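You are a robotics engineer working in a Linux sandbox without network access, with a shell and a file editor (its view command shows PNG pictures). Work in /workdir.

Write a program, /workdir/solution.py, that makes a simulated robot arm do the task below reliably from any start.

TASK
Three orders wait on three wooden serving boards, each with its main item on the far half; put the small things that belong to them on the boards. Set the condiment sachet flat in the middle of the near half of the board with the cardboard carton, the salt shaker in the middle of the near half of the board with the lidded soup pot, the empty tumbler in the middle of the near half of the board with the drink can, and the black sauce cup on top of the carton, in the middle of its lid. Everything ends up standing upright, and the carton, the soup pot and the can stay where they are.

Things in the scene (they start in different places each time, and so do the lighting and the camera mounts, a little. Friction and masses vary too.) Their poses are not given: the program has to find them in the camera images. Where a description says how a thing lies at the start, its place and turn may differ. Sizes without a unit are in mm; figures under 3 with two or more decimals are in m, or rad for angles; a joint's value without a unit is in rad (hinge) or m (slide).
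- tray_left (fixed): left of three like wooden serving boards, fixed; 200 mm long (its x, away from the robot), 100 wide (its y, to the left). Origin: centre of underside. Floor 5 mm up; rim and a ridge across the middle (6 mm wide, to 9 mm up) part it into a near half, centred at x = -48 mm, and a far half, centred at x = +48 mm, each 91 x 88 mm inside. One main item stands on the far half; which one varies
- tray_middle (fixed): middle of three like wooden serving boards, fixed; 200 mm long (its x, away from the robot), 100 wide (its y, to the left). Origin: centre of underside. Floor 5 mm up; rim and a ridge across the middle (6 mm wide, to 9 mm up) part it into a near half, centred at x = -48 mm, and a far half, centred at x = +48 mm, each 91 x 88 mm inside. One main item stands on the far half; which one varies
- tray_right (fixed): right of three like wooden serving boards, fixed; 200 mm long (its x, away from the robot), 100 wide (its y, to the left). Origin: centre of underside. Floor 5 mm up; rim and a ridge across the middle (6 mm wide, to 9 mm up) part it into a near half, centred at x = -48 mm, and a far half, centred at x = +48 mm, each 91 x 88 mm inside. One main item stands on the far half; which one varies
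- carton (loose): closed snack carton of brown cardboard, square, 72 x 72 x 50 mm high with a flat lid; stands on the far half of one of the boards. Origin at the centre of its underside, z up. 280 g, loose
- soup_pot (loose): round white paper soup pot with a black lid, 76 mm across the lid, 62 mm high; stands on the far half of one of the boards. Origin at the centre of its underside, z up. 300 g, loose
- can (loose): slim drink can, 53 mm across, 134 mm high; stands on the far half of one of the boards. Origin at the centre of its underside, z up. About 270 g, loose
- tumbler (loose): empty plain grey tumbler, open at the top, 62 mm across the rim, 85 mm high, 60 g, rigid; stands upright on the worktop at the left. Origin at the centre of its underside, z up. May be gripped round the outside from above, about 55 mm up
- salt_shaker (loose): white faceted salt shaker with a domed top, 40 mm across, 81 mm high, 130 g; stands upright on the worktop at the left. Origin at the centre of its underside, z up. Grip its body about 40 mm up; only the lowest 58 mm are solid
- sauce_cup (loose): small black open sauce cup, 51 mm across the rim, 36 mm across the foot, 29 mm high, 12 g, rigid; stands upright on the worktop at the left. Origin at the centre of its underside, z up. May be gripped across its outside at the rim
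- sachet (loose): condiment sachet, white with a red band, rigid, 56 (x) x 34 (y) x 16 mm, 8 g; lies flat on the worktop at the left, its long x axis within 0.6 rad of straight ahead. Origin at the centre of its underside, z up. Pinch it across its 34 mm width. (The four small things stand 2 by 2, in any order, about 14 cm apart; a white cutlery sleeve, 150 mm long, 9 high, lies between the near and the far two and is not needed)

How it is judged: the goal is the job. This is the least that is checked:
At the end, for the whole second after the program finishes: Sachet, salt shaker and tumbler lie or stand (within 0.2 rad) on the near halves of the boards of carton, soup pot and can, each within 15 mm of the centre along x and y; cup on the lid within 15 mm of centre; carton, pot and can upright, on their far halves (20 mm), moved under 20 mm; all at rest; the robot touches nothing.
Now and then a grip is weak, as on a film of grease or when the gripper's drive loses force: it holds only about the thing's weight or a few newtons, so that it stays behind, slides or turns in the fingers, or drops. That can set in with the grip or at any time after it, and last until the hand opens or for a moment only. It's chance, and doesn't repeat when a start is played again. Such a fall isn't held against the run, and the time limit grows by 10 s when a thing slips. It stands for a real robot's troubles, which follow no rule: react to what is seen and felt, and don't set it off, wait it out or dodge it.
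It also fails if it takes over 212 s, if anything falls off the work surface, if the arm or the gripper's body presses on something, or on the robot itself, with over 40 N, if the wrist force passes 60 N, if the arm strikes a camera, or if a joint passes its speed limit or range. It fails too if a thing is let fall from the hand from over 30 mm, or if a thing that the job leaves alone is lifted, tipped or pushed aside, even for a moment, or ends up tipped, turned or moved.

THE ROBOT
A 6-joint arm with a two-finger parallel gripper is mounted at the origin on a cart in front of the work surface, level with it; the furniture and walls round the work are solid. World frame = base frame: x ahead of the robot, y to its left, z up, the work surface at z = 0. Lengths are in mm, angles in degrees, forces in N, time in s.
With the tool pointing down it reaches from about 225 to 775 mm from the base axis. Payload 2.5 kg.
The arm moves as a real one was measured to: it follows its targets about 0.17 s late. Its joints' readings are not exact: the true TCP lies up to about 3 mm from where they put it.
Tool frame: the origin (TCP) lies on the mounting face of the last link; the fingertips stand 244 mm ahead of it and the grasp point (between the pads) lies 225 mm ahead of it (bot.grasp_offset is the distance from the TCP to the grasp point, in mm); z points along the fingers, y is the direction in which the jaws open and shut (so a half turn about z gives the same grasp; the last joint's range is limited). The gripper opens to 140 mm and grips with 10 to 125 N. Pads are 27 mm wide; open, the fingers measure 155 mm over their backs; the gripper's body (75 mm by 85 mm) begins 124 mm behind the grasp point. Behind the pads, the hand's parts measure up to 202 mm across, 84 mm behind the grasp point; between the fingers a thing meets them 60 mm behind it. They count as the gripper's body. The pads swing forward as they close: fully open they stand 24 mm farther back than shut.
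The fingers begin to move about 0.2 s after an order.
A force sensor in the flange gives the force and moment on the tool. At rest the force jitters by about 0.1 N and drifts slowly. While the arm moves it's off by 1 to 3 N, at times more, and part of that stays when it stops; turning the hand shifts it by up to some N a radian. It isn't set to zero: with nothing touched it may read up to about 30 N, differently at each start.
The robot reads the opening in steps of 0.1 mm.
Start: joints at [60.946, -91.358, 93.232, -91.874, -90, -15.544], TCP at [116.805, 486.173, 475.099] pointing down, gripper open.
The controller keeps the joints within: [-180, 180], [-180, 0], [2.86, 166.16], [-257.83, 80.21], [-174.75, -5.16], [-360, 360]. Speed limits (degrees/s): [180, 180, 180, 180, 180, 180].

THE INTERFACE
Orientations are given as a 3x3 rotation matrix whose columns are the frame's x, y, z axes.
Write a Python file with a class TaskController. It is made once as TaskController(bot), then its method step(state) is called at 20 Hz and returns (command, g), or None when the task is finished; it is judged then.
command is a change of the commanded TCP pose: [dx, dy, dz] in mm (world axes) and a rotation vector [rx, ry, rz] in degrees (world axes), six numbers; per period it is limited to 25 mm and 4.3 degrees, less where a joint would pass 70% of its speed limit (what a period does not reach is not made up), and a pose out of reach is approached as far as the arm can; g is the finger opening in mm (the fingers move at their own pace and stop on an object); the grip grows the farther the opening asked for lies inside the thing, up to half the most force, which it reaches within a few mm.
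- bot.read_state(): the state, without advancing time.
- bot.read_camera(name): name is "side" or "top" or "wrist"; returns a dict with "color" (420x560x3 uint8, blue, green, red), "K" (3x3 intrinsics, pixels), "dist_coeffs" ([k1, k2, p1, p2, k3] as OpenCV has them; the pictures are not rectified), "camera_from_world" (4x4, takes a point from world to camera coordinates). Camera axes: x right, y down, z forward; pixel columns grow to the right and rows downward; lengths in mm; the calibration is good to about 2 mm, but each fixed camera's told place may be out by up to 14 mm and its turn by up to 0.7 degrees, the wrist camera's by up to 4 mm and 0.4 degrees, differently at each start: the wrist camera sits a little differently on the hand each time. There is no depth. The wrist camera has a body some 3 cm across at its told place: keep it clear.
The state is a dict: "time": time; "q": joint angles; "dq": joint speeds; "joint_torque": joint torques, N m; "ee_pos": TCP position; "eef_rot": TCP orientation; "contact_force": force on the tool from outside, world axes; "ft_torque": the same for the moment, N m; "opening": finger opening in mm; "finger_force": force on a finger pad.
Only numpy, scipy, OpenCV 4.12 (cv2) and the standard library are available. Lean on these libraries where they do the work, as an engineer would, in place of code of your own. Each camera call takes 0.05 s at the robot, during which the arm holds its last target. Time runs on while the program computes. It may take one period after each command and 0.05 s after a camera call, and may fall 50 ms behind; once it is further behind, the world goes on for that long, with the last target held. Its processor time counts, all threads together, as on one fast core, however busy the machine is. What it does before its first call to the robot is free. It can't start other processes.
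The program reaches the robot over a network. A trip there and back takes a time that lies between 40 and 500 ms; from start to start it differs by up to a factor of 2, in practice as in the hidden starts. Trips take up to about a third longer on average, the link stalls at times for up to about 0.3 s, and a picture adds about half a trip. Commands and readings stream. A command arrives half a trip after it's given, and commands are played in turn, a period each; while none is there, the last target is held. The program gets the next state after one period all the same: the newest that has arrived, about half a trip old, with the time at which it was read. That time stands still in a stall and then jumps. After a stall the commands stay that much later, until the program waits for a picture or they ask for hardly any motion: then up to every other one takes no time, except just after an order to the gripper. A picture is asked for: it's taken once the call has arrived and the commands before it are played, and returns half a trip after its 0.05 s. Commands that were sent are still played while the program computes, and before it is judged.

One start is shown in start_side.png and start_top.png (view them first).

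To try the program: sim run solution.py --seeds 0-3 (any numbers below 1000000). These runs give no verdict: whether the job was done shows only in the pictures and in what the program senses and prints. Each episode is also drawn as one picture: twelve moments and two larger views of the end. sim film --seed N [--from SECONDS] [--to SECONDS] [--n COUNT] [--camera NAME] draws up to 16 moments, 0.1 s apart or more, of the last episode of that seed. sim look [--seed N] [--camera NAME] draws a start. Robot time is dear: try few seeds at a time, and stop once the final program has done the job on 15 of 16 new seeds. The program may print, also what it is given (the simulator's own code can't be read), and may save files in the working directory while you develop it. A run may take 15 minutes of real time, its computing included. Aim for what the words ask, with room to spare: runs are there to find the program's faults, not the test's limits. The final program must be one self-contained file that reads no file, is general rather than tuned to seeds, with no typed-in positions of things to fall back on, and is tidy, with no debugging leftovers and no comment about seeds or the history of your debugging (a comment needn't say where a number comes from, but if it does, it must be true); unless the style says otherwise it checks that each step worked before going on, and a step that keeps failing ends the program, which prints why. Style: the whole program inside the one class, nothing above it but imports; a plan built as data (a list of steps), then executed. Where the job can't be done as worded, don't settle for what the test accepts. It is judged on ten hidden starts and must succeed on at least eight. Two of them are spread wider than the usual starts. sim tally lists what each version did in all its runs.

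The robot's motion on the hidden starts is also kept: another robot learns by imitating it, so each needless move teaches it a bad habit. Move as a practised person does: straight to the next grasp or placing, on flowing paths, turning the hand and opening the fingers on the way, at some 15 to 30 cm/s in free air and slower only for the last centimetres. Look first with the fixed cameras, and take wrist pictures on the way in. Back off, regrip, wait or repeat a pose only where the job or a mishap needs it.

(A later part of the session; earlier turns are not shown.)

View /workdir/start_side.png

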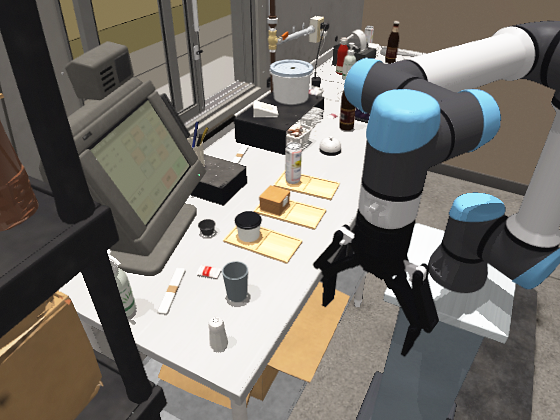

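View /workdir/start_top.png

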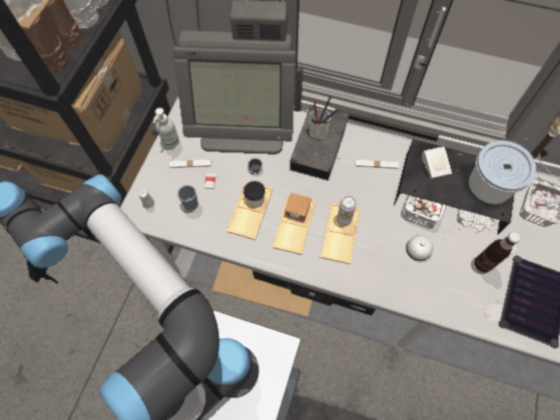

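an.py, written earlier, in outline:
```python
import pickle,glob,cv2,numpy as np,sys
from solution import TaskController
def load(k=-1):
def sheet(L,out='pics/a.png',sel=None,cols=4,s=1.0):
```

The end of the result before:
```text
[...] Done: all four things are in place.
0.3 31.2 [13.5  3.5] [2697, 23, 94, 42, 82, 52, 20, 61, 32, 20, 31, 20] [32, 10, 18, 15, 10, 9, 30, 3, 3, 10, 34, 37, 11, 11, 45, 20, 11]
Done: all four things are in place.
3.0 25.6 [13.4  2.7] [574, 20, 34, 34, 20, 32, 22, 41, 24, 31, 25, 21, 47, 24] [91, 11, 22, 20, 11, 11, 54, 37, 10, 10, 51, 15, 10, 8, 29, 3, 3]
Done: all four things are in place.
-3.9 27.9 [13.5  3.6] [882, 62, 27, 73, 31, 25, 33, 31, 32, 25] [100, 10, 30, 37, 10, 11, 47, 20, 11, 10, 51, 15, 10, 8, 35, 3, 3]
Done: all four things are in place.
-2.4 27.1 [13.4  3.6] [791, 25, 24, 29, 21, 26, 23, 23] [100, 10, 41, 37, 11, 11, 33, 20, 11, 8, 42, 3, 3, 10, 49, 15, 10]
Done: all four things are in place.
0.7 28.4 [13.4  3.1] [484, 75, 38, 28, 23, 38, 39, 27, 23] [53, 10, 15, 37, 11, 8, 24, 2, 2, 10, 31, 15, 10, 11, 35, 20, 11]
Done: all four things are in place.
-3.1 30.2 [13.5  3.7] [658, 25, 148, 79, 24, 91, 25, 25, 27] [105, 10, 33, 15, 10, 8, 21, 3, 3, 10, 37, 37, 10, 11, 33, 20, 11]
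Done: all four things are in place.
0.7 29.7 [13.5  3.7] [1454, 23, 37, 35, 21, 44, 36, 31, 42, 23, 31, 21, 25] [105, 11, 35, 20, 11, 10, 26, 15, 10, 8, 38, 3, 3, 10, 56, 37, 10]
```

```bash
cd /workdir; cat > sm.py <<'E'
from an import *
def summary(f):
    L=load(f);C.scene=L['scene'];print(f,'mount %.1f'%L['me'],'T %.1f'%L['steps'][-1][0]['time'])
    print('   grips',[(p['stage'][1][:3],round(p['state']['opening'],1),round(p['state']['finger_force'])) for p in L['pics'] if p['stage'] and p['stage'][0] in('grasp','carry')])
    o=[]
    for t in C.JOB:
        if t in C.scene: off=np.linalg.inv(C.seat(t))@C.scene[t];o.append('%s %s'%(t,off[:2,3]))
    print('   offs',*o)
    d={}
    for j,k,T0,T,s in L['fits']:
        if j>=3: d.setdefault((k,L['pics'][j]['stage'][0][:4]),[]).append(int(s*100))
    print('   ',' '.join('%s/%s:%s'%(k[0][:4],k[1],','.join(map(str,v[:8]))) for k,v in sorted(d.items())))
if __name__=='__main__':
  for f in sorted(glob.glob('data/r_*'))[-int(sys.argv[1]):]: summary(f)
E
sim run dev.py --seeds 0-3; python3 sm.py 4
```

```text
seed 0: stopped at 38.14 s: the force at the wrist passed 60 N (38.14 s, 1.31 s of it while the program computed)
  peaks (forces smoothed over 0.04 s; joint_speed as a share of its limit): {'wrist_N': 60.25, 'joint_speed': 0.48}
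  printed:
    carry (cup) failed: the wrist camera does not show the carton
seed 1: ran (42.29 s, 1.22 s of it while the program computed)
  peaks (forces smoothed over 0.04 s; joint_speed as a share of its limit): {'wrist_N': 15.34, 'joint_speed': 0.52}
  printed:
    Done: all four things are in place.
    /workdir/data/r_17911665079.pkl
seed 2: ran (26.6 s, 0.95 s of it while the program computed)
  peaks (forces smoothed over 0.04 s; joint_speed as a share of its limit): {'wrist_N': 7.03, 'joint_speed': 0.53}
  printed:
    carry (cup) failed: the wrist camera does not show the carton
    carry (cup) failed: the wrist camera does not show the carton
    carry (cup) failed: the wrist camera does not show the carton
    carry (cup) failed: the wrist camera does not show the carton
    carry (cup) failed: the wrist camera does not show the carton
    Stopped: carry (cup) keeps failing: the wrist camera does not show the carton
    /workdir/data/r_17892079148.pkl
seed 3: ran (30.07 s, 1.01 s of it while the program computed)
  peaks (forces smoothed over 0.04 s; joint_speed as a share of its limit): {'wrist_N': 5.34, 'joint_speed': 0.58}
  printed:
    carry (cup) failed: the wrist camera does not show the carton
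    carry (cup) failed: the wrist camera does not show the carton
    carry (cup) failed: the wrist camera does not show the carton
    carry (cup) failed: the wrist camera does not show the carton
    carry (cup) failed: the wrist camera does not show the carton
    Stopped: carry (cup) keeps failing: the wrist camera does not show the carton
    /workdir/data/r_17893924575.pkl
seed 0 drawn, picture: /workdir/pics/film_22_0.png
seed 1 drawn, picture: /workdir/pics/film_22_1.png
seed 2 drawn, picture: /workdir/pics/film_22_2.png
seed 3 drawn, picture: /workdir/pics/film_22_3.png
4 run
Traceback (most recent call last):
  File "/workdir/sm.py", line 14, in <module>
    for f in sorted(glob.glob('data/r_*'))[-int(sys.argv[1]):]: summary(f)
                                                                ~~~~~~~^^^
  File "/workdir/sm.py", line 3, in summary
    L=load(f);C.scene=L['scene'];print(f,'mount %.1f'%L['me'],'T %.1f'%L['steps'][-1][0]['time'])
                                                      ~^^^^^^
KeyError: 'me'
```

```bash
cd /workdir; python3 sm.py 3; sim film --seed 0 --from 35.5 --to 38.2 --n 8 --camera wrist; python3 -c "
from an import *
L=load('data/r_17892079148.pkl');sheet(L,sel=range(3,11))"
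```

View /workdir/pics/a.png

View /workdir/pics/film_22_0.png

```text
data/r_17892079148.pkl mount 0.0 T 21.4
   grips [('sha', 34.8, 10), ('sha', 33.1, 30), ('cup', 48.0, 14), ('cup', 48.0, 14), ('cup', 48.0, 14), ('cup', 48.0, 14), ('cup', 48.0, 14), ('cup', 48.0, 14)]
   offs sachet [ 36.5 344.7] shaker [0.7 0.1] tumbler [183.  156.6]
    boar/appr:53 boar/carr:50,54 cart/carr:21,24,22,23,23 cup/appr:56,68 cup/carr:60,60,60,59,61,61,51,37 cup/gras:73 sach/appr:61 shak/appr:50 shak/carr:41 shak/gras:52 shak/set_:47 slee/appr:46 tumb/appr:58
data/r_17893924575.pkl mount -0.4 T 25.7
   grips [('sha', 35.0, 15), ('sha', 35.0, 15), ('tum', 60.2, 20), ('tum', 60.2, 20), ('cup', 48.1, 18), ('cup', 48.1, 18), ('cup', 48.1, 18), ('cup', 48.1, 18), ('cup', 48.1, 18), ('cup', 48.1, 18)]
   offs sachet [ 60.1 373.1] shaker [-0.  -0.4] tumbler [-0.6  0. ]
    boar/appr:67 boar/carr:48,54,61 cart/carr:24,23,23,23,23 cup/appr:81 cup/carr:81,81,81,81,81 cup/gras:81 sach/appr:55 shak/appr:43 shak/carr:31 shak/gras:36 shak/set_:42 slee/appr:34,32 tumb/appr:57,49 tumb/carr:48 tumb/gras:49 tumb/set_:49
data/r_17911665079.pkl mount -3.1 T 39.8
   grips [('sha', 35.1, 16), ('sha', 35.0, 16), ('sac', 32.4, 26), ('sac', 32.4, 26), ('cup', 48.1, 19), ('cup', 48.1, 19), ('tum', 60.9, 38), ('tum', 61.1, 31)]
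   offs sachet [-0.4  1.6] shaker [ 1.6 -0.9] tumbler [-0.4  0.2] cup [-0.2 -0.4]
    boar/carr:51,51,54,50,59 can/carr:33 cart/carr:42,38 cup/appr:79,82,78 cup/carr:81 cup/gras:82 cup/set_:78 pot/carr:53 sach/appr:63,61 sach/carr:57 sach/gras:54 sach/insp:63 sach/set_:53 shak/appr:39 shak/carr:38,18,38,35,39,25,19,15 shak/gras:40 shak/set_:37 slee/appr:36 tumb/appr:67,66,55 tumb/carr:58 tumb/gras:59 tumb/insp:49 tumb/set_:58
picture: /workdir/pics/part_0_0.png
```

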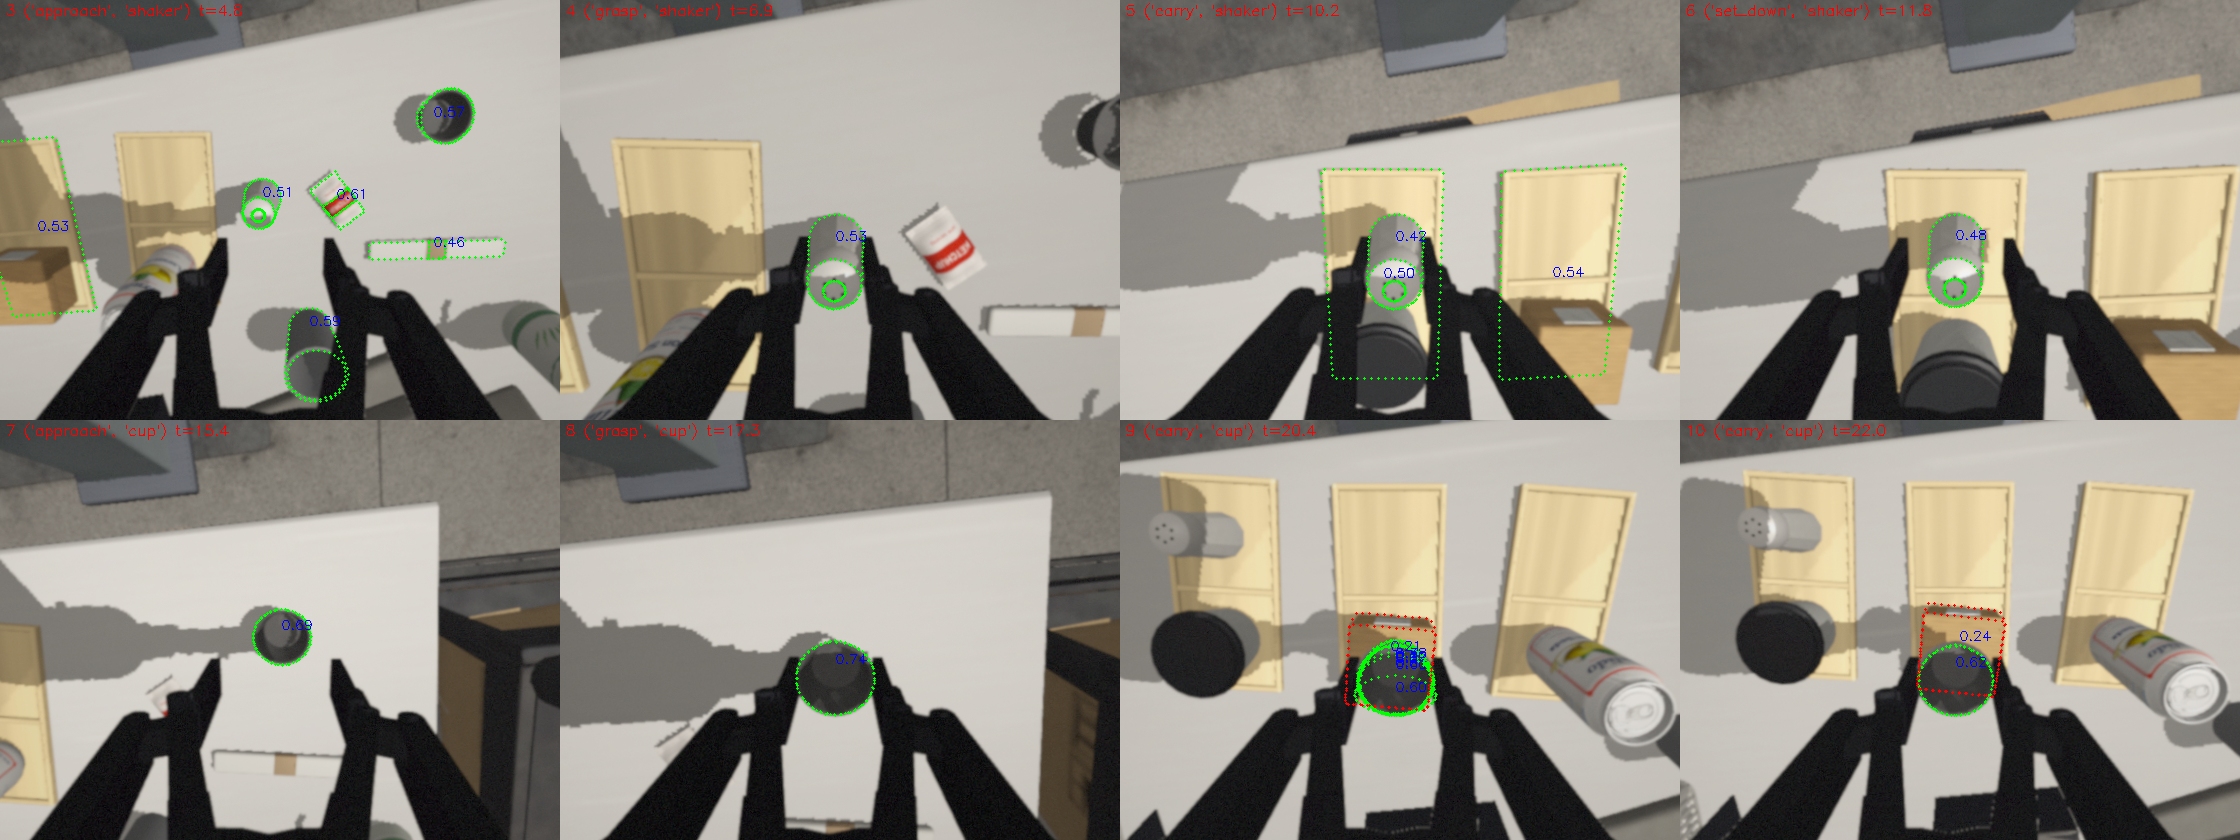

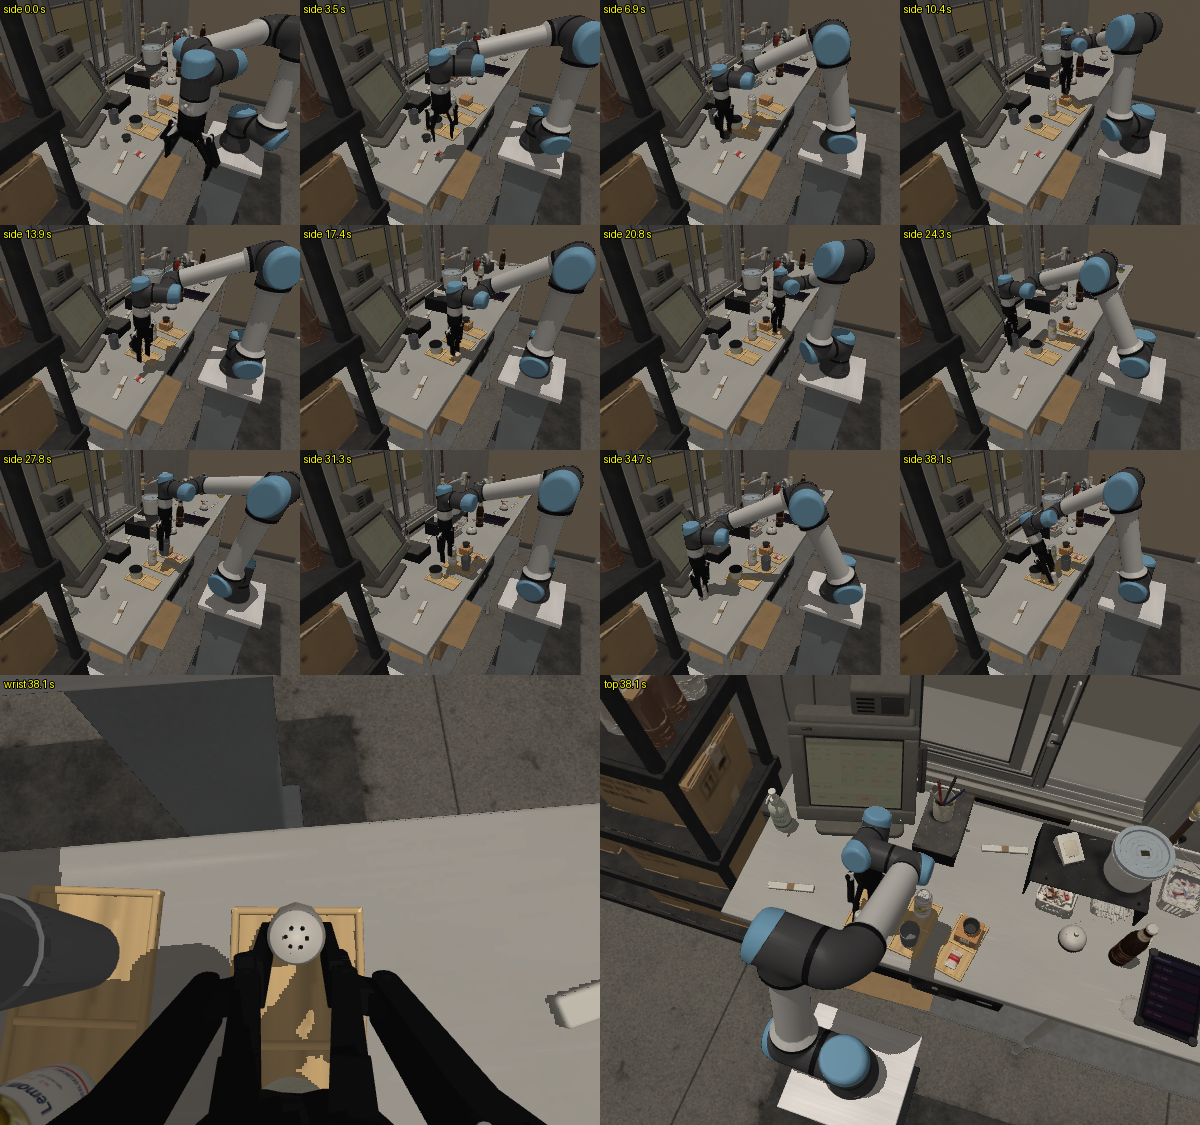

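```bash
cd /workdir; python3 -c "
from an import *
L=load('data/r_17911665079.pkl');
for j,k,T0,T,s in L['fits']:
  if j in(4,5) and k=='shaker': g=np.linalg.inv(L['pics'][j]['hand'])@T;print(j,g[:3,3],np.degrees(np.arcsin(g[0,2])).round(1),round(s,2))
L['fits']=[]
sheet(L,sel=[4,5,6],cols=3,s=1.3);trace(L,5.3,11.5,2)
"; sim film --seed 0 --from 34 --to 38.2 --n 16 --camera wrist
```

View /workdir/pics/a.png

```text
4 [  1.6  -0.  261.3] 0.0 0.4
5 [ -0.7   3.1 247.8] -0.0 0.39
5 [-42.    3.1 265.4] 51.5 0.19
5 [-29.9   3.  222.3] 28.1 0.38
5 [ -4.7   3.1 239.7] 7.4 0.35
5 [ -0.9   3.1 246.8] 0.5 0.4
5 [ 13.7   3.1 239.7] -7.5 0.26
5 [  8.9   3.1 278.3] -29.2 0.2
5 [ 29.7   3.1 261.3] -44.1 0.15
5.33 ('grasp', 'shaker') [592.1 246.8 304.7] cmdz 266.7 g 63.0 open 63.1 ff 0.0 [-0.2  1.  -2.9]
5.43 ('grasp', 'shaker') [592.1 246.8 289.7] cmdz 265.1 g 63.0 open 63.1 ff 0.0 [ 0.8  1.  -3.6]
5.53 ('grasp', 'shaker') [592.  246.7 279.4] cmdz 265.1 g 34.5 open 63.1 ff 0.0 [ 1.1  1.5 -2.1]
5.63 ('grasp', 'shaker') [591.9 246.7 272.5] cmdz 265.1 g 34.5 open 63.1 ff 0.0 [ 0.7  1.9 -2.3]
5.74 ('grasp', 'shaker') [591.9 246.7 268.1] cmdz 265.1 g 34.5 open 63.1 ff 0.0 [ 0.3  1.7 -2.3]
5.84 ('grasp', 'shaker') [591.9 246.7 266.1] cmdz 265.1 g 34.5 open 63.1 ff 0.0 [ 0.8  1.1 -2.2]
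6.34 ('carry', 'shaker') [591.9 246.7 265.4] cmdz 268.9 g 34.5 open 35.1 ff 16.0 [-0.6  1.2  1.3]
6.44 ('carry', 'shaker') [591.9 246.7 265.4] cmdz 280.1 g 34.5 open 35.1 ff 16.0 [-0.4  1.1  1.2]
6.53 ('carry', 'shaker') [591.9 246.7 265.4] cmdz 298.9 g 34.5 open 35.1 ff 16.0 [-0.5  1.1  0.9]
6.64 ('carry', 'shaker') [591.9 246.7 266. ] cmdz 323.1 g 34.5 open 35.0 ff 15.6 [ 0.4  1.2 -3.8]
6.74 ('carry', 'shaker') [591.9 246.7 270.5] cmdz 339.4 g 34.5 open 35.0 ff 15.6 [ 0.6  0.6 -4. ]
6.84 ('carry', 'shaker') [592.  246.7 281.3] cmdz 347.6 g 34.5 open 35.0 ff 15.6 [ 0.4  2.4 -6.5]
6.94 ('carry', 'shaker') [592.6 245.6 299. ] cmdz 350.5 g 34.5 open 35.0 ff 15.6 [-0.3  2.8 -3.8]
7.04 ('carry', 'shaker') [595.  240.5 319.2] cmdz 351.3 g 34.5 open 35.0 ff 15.7 [ 0.9  2.9 -3.4]
7.13 ('carry', 'shaker') [599.  230.3 333.8] cmdz 351.6 g 34.5 open 35.0 ff 15.7 [-0.4  4.1 -1.6]
7.24 ('carry', 'shaker') [604.8 210.  344.1] cmdz 351.6 g 34.5 open 35.0 ff 15.7 [ 0.4  1.6 -3.9]
7.33 ('carry', 'shaker') [608.3 187.9 348.3] cmdz 351.6 g 34.5 open 35.0 ff 15.7 [ 0.1  1.4 -2.6]
7.44 ('carry', 'shaker') [609.9 159.7 350.4] cmdz 351.6 g 34.5 open 35.0 ff 15.7 [ 0.7  2.4 -2.3]
7.54 ('carry', 'shaker') [609.1 133.  351.1] cmdz 351.6 g 34.5 open 35.0 ff 15.7 [-0.4  1.5 -3. ]
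7.64 ('carry', 'shaker') [606.7 106.2 351.4] cmdz 351.6 g 34.5 open 35.0 ff 15.7 [-0.3  1.3 -3. ]
7.74 ('carry', 'shaker') [603.2  79.4 351.5] cmdz 351.6 g 34.5 open 35.0 ff 15.7 [ 0.2  0.4 -1.3]
7.84 ('carry', 'shaker') [598.8  52.8 351.5] cmdz 351.6 g 34.5 open 35.0 ff 15.7 [-0.4  3.1 -2.6]
7.93 ('carry', 'shaker') [594.2  28.5 351.5] cmdz 351.6 g 34.5 open 35.0 ff 15.7 [ 0.6  0.6 -2.5]
8.03 ('carry', 'shaker') [588.7   2.1 351.5] cmdz 351.6 g 34.5 open 35.0 ff 15.7 [-0.5  2.9 -3.6]
8.13 ('carry', 'shaker') [582.7 -24.2 351.5] cmdz 351.6 g 34.5 open 35.0 ff 15.7 [ 1.4  1.9 -3.5]
8.23 ('carry', 'shaker') [576.4 -50.5 351.5] cmdz 351.6 g 34.5 open 35.0 ff 15.7 [ 0.1  2.5 -4.4]
8.33 ('carry', 'shaker') [569.7 -76.6 351.5] cmdz 351.6 g 34.5 open 35.0 ff 15.7 [-0.1  1.3 -3.4]
8.43 ('carry', 'shaker') [ 562.5 -102.6  351.5] cmdz 351.6 g 34.5 open 35.0 ff 15.7 [ 1.1  1.9 -3.4]
8.53 ('carry', 'shaker') [ 555.  -128.5  351.5] cmdz 351.6 g 34.5 open 35.0 ff 15.7 [-0.3  1.9 -3.7]
8.64 ('carry', 'shaker') [ 546.3 -156.5  351.5] cmdz 351.6 g 34.5 open 35.0 ff 15.7 [ 0.   1.7 -3.5]
8.73 ('carry', 'shaker') [ 538.5 -179.9  351.5] cmdz 351.3 g 34.5 open 35.0 ff 15.7 [ 1.7  1.1 -4.3]
8.84 ('carry', 'shaker') [ 528.6 -207.4  351.5] cmdz 350.2 g 34.5 open 35.0 ff 15.7 [ 1.4  0.2 -3.1]
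8.93 ('carry', 'shaker') [ 519.5 -230.4  351.5] cmdz 347.0 g 34.5 open 35.0 ff 15.7 [-0.4  1.9 -5.1]
9.03 ('carry', 'shaker') [ 508.6 -255.1  351.4] cmdz 339.1 g 34.5 open 35.0 ff 15.7 [ 0.8  0.9 -4.2]
9.14 ('carry', 'shaker') [ 495.5 -281.3  351. ] cmdz 326.2 g 34.5 open 35.0 ff 15.7 [ 0.7  2.  -2.6]
9.23 ('carry', 'shaker') [ 483.1 -302.7  349.8] cmdz 315.9 g 34.5 open 35.0 ff 15.7 [ 1.7  1.4 -2.4]
9.34 ('carry', 'shaker') [ 467.3 -326.2  345.9] cmdz 311.6 g 34.5 open 35.0 ff 15.7 [-0.1 -0.  -2.7]
9.92 ('set_down', 'shaker') [ 439.9 -358.3  311.8] cmdz 309.2 g 34.5 open 35.0 ff 15.7 [ 0.1  1.3 -3.4]
10.01 ('set_down', 'shaker') [ 439.9 -358.3  311.6] cmdz 299.9 g 34.5 open 35.0 ff 15.7 [ 0.3  1.4 -3.4]
10.10 ('set_down', 'shaker') [ 439.8 -358.3  311.5] cmdz 286.8 g 34.5 open 35.0 ff 15.7 [ 0.2  1.4 -3.5]
10.21 ('set_down', 'shaker') [ 440.2 -358.9  311. ] cmdz 278.3 g 34.5 open 35.0 ff 15.7 [ 0.4  1.6 -2.5]
10.31 ('set_down', 'shaker') [ 441.8 -361.3  307.6] cmdz 272.8 g 34.5 open 35.0 ff 15.7 [ 1.5  1.  -2.3]
10.41 ('set_down', 'shaker') [ 443.5 -363.8  298.9] cmdz 269.3 g 34.5 open 35.0 ff 15.7 [ 0.9  0.8 -3.1]
10.51 ('set_down', 'shaker') [ 444.2 -364.9  288.6] cmdz 268.6 g 63.0 open 35.0 ff 15.7 [ 1.6  0.6 -3.8]
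10.62 ('set_down', 'shaker') [ 444.4 -365.3  279.8] cmdz 268.6 g 63.0 open 35.0 ff 15.7 [ 1.6  1.2 -4.2]
10.72 ('set_down', 'shaker') [ 444.5 -365.4  274.1] cmdz 268.6 g 63.0 open 35.0 ff 15.7 [ 0.4  0.9 -3.3]
10.82 ('set_down', 'shaker') [ 444.5 -365.4  270.6] cmdz 268.6 g 63.0 open 35.0 ff 15.7 [ 0.5  1.8 -3.6]
11.26 ('approach', 'sachet') [ 444.5 -365.4  268.6] cmdz 272.6 g 63.0 open 62.9 ff 0.0 [ 1.   1.6 -2.1]
11.36 ('approach', 'sachet') [ 444.5 -365.4  268.6] cmdz 283.3 g 63.0 open 62.9 ff 0.0 [ 1.   1.5 -2. ]
11.46 ('approach', 'sachet') [ 444.5 -365.4  268.6] cmdz 301.5 g 63.0 open 62.9 ff 0.0 [ 0.9  1.5 -2.2]
picture: /workdir/pics/part_1_0.png
```

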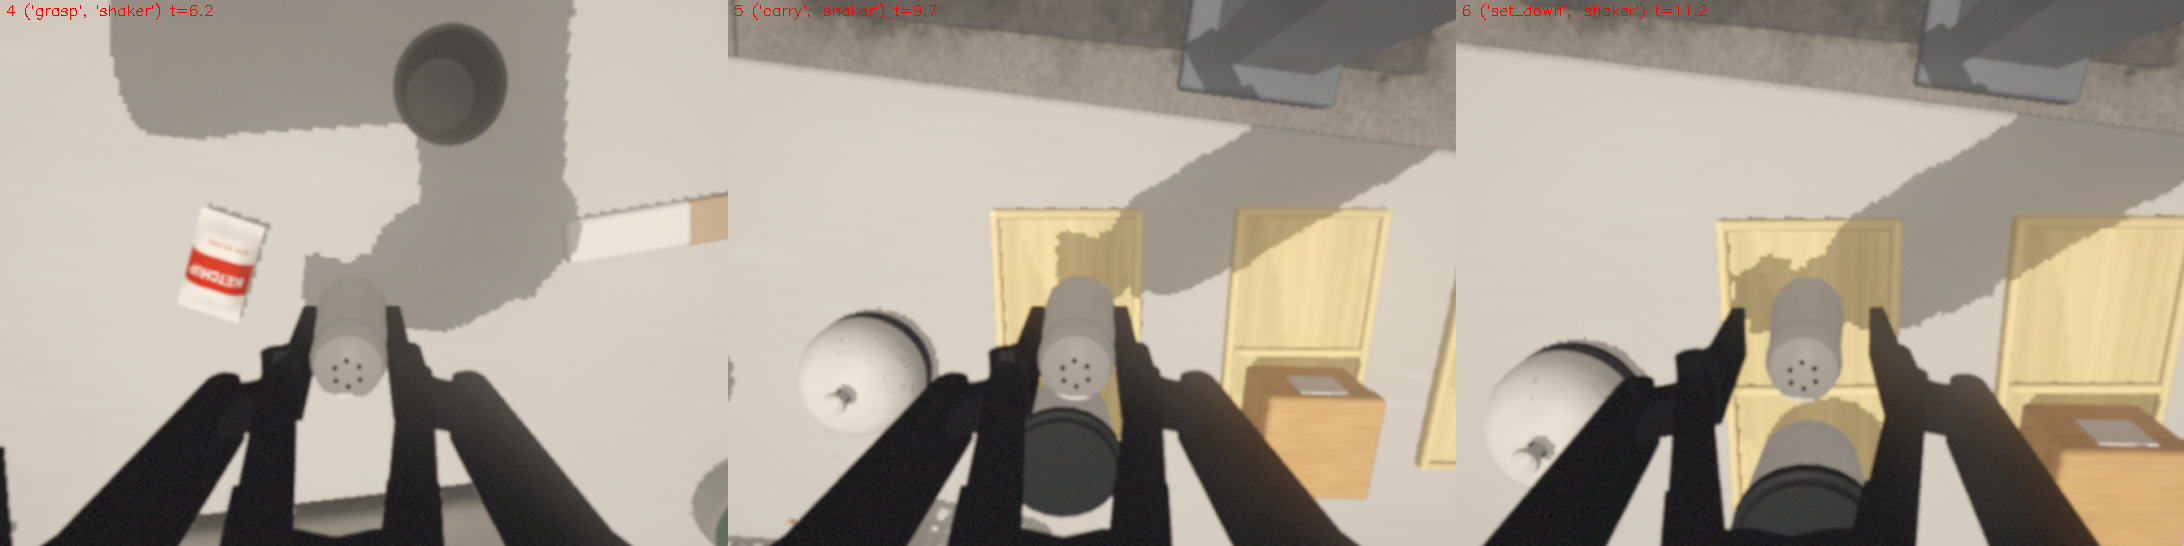

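View /workdir/pics/part_1_0.png

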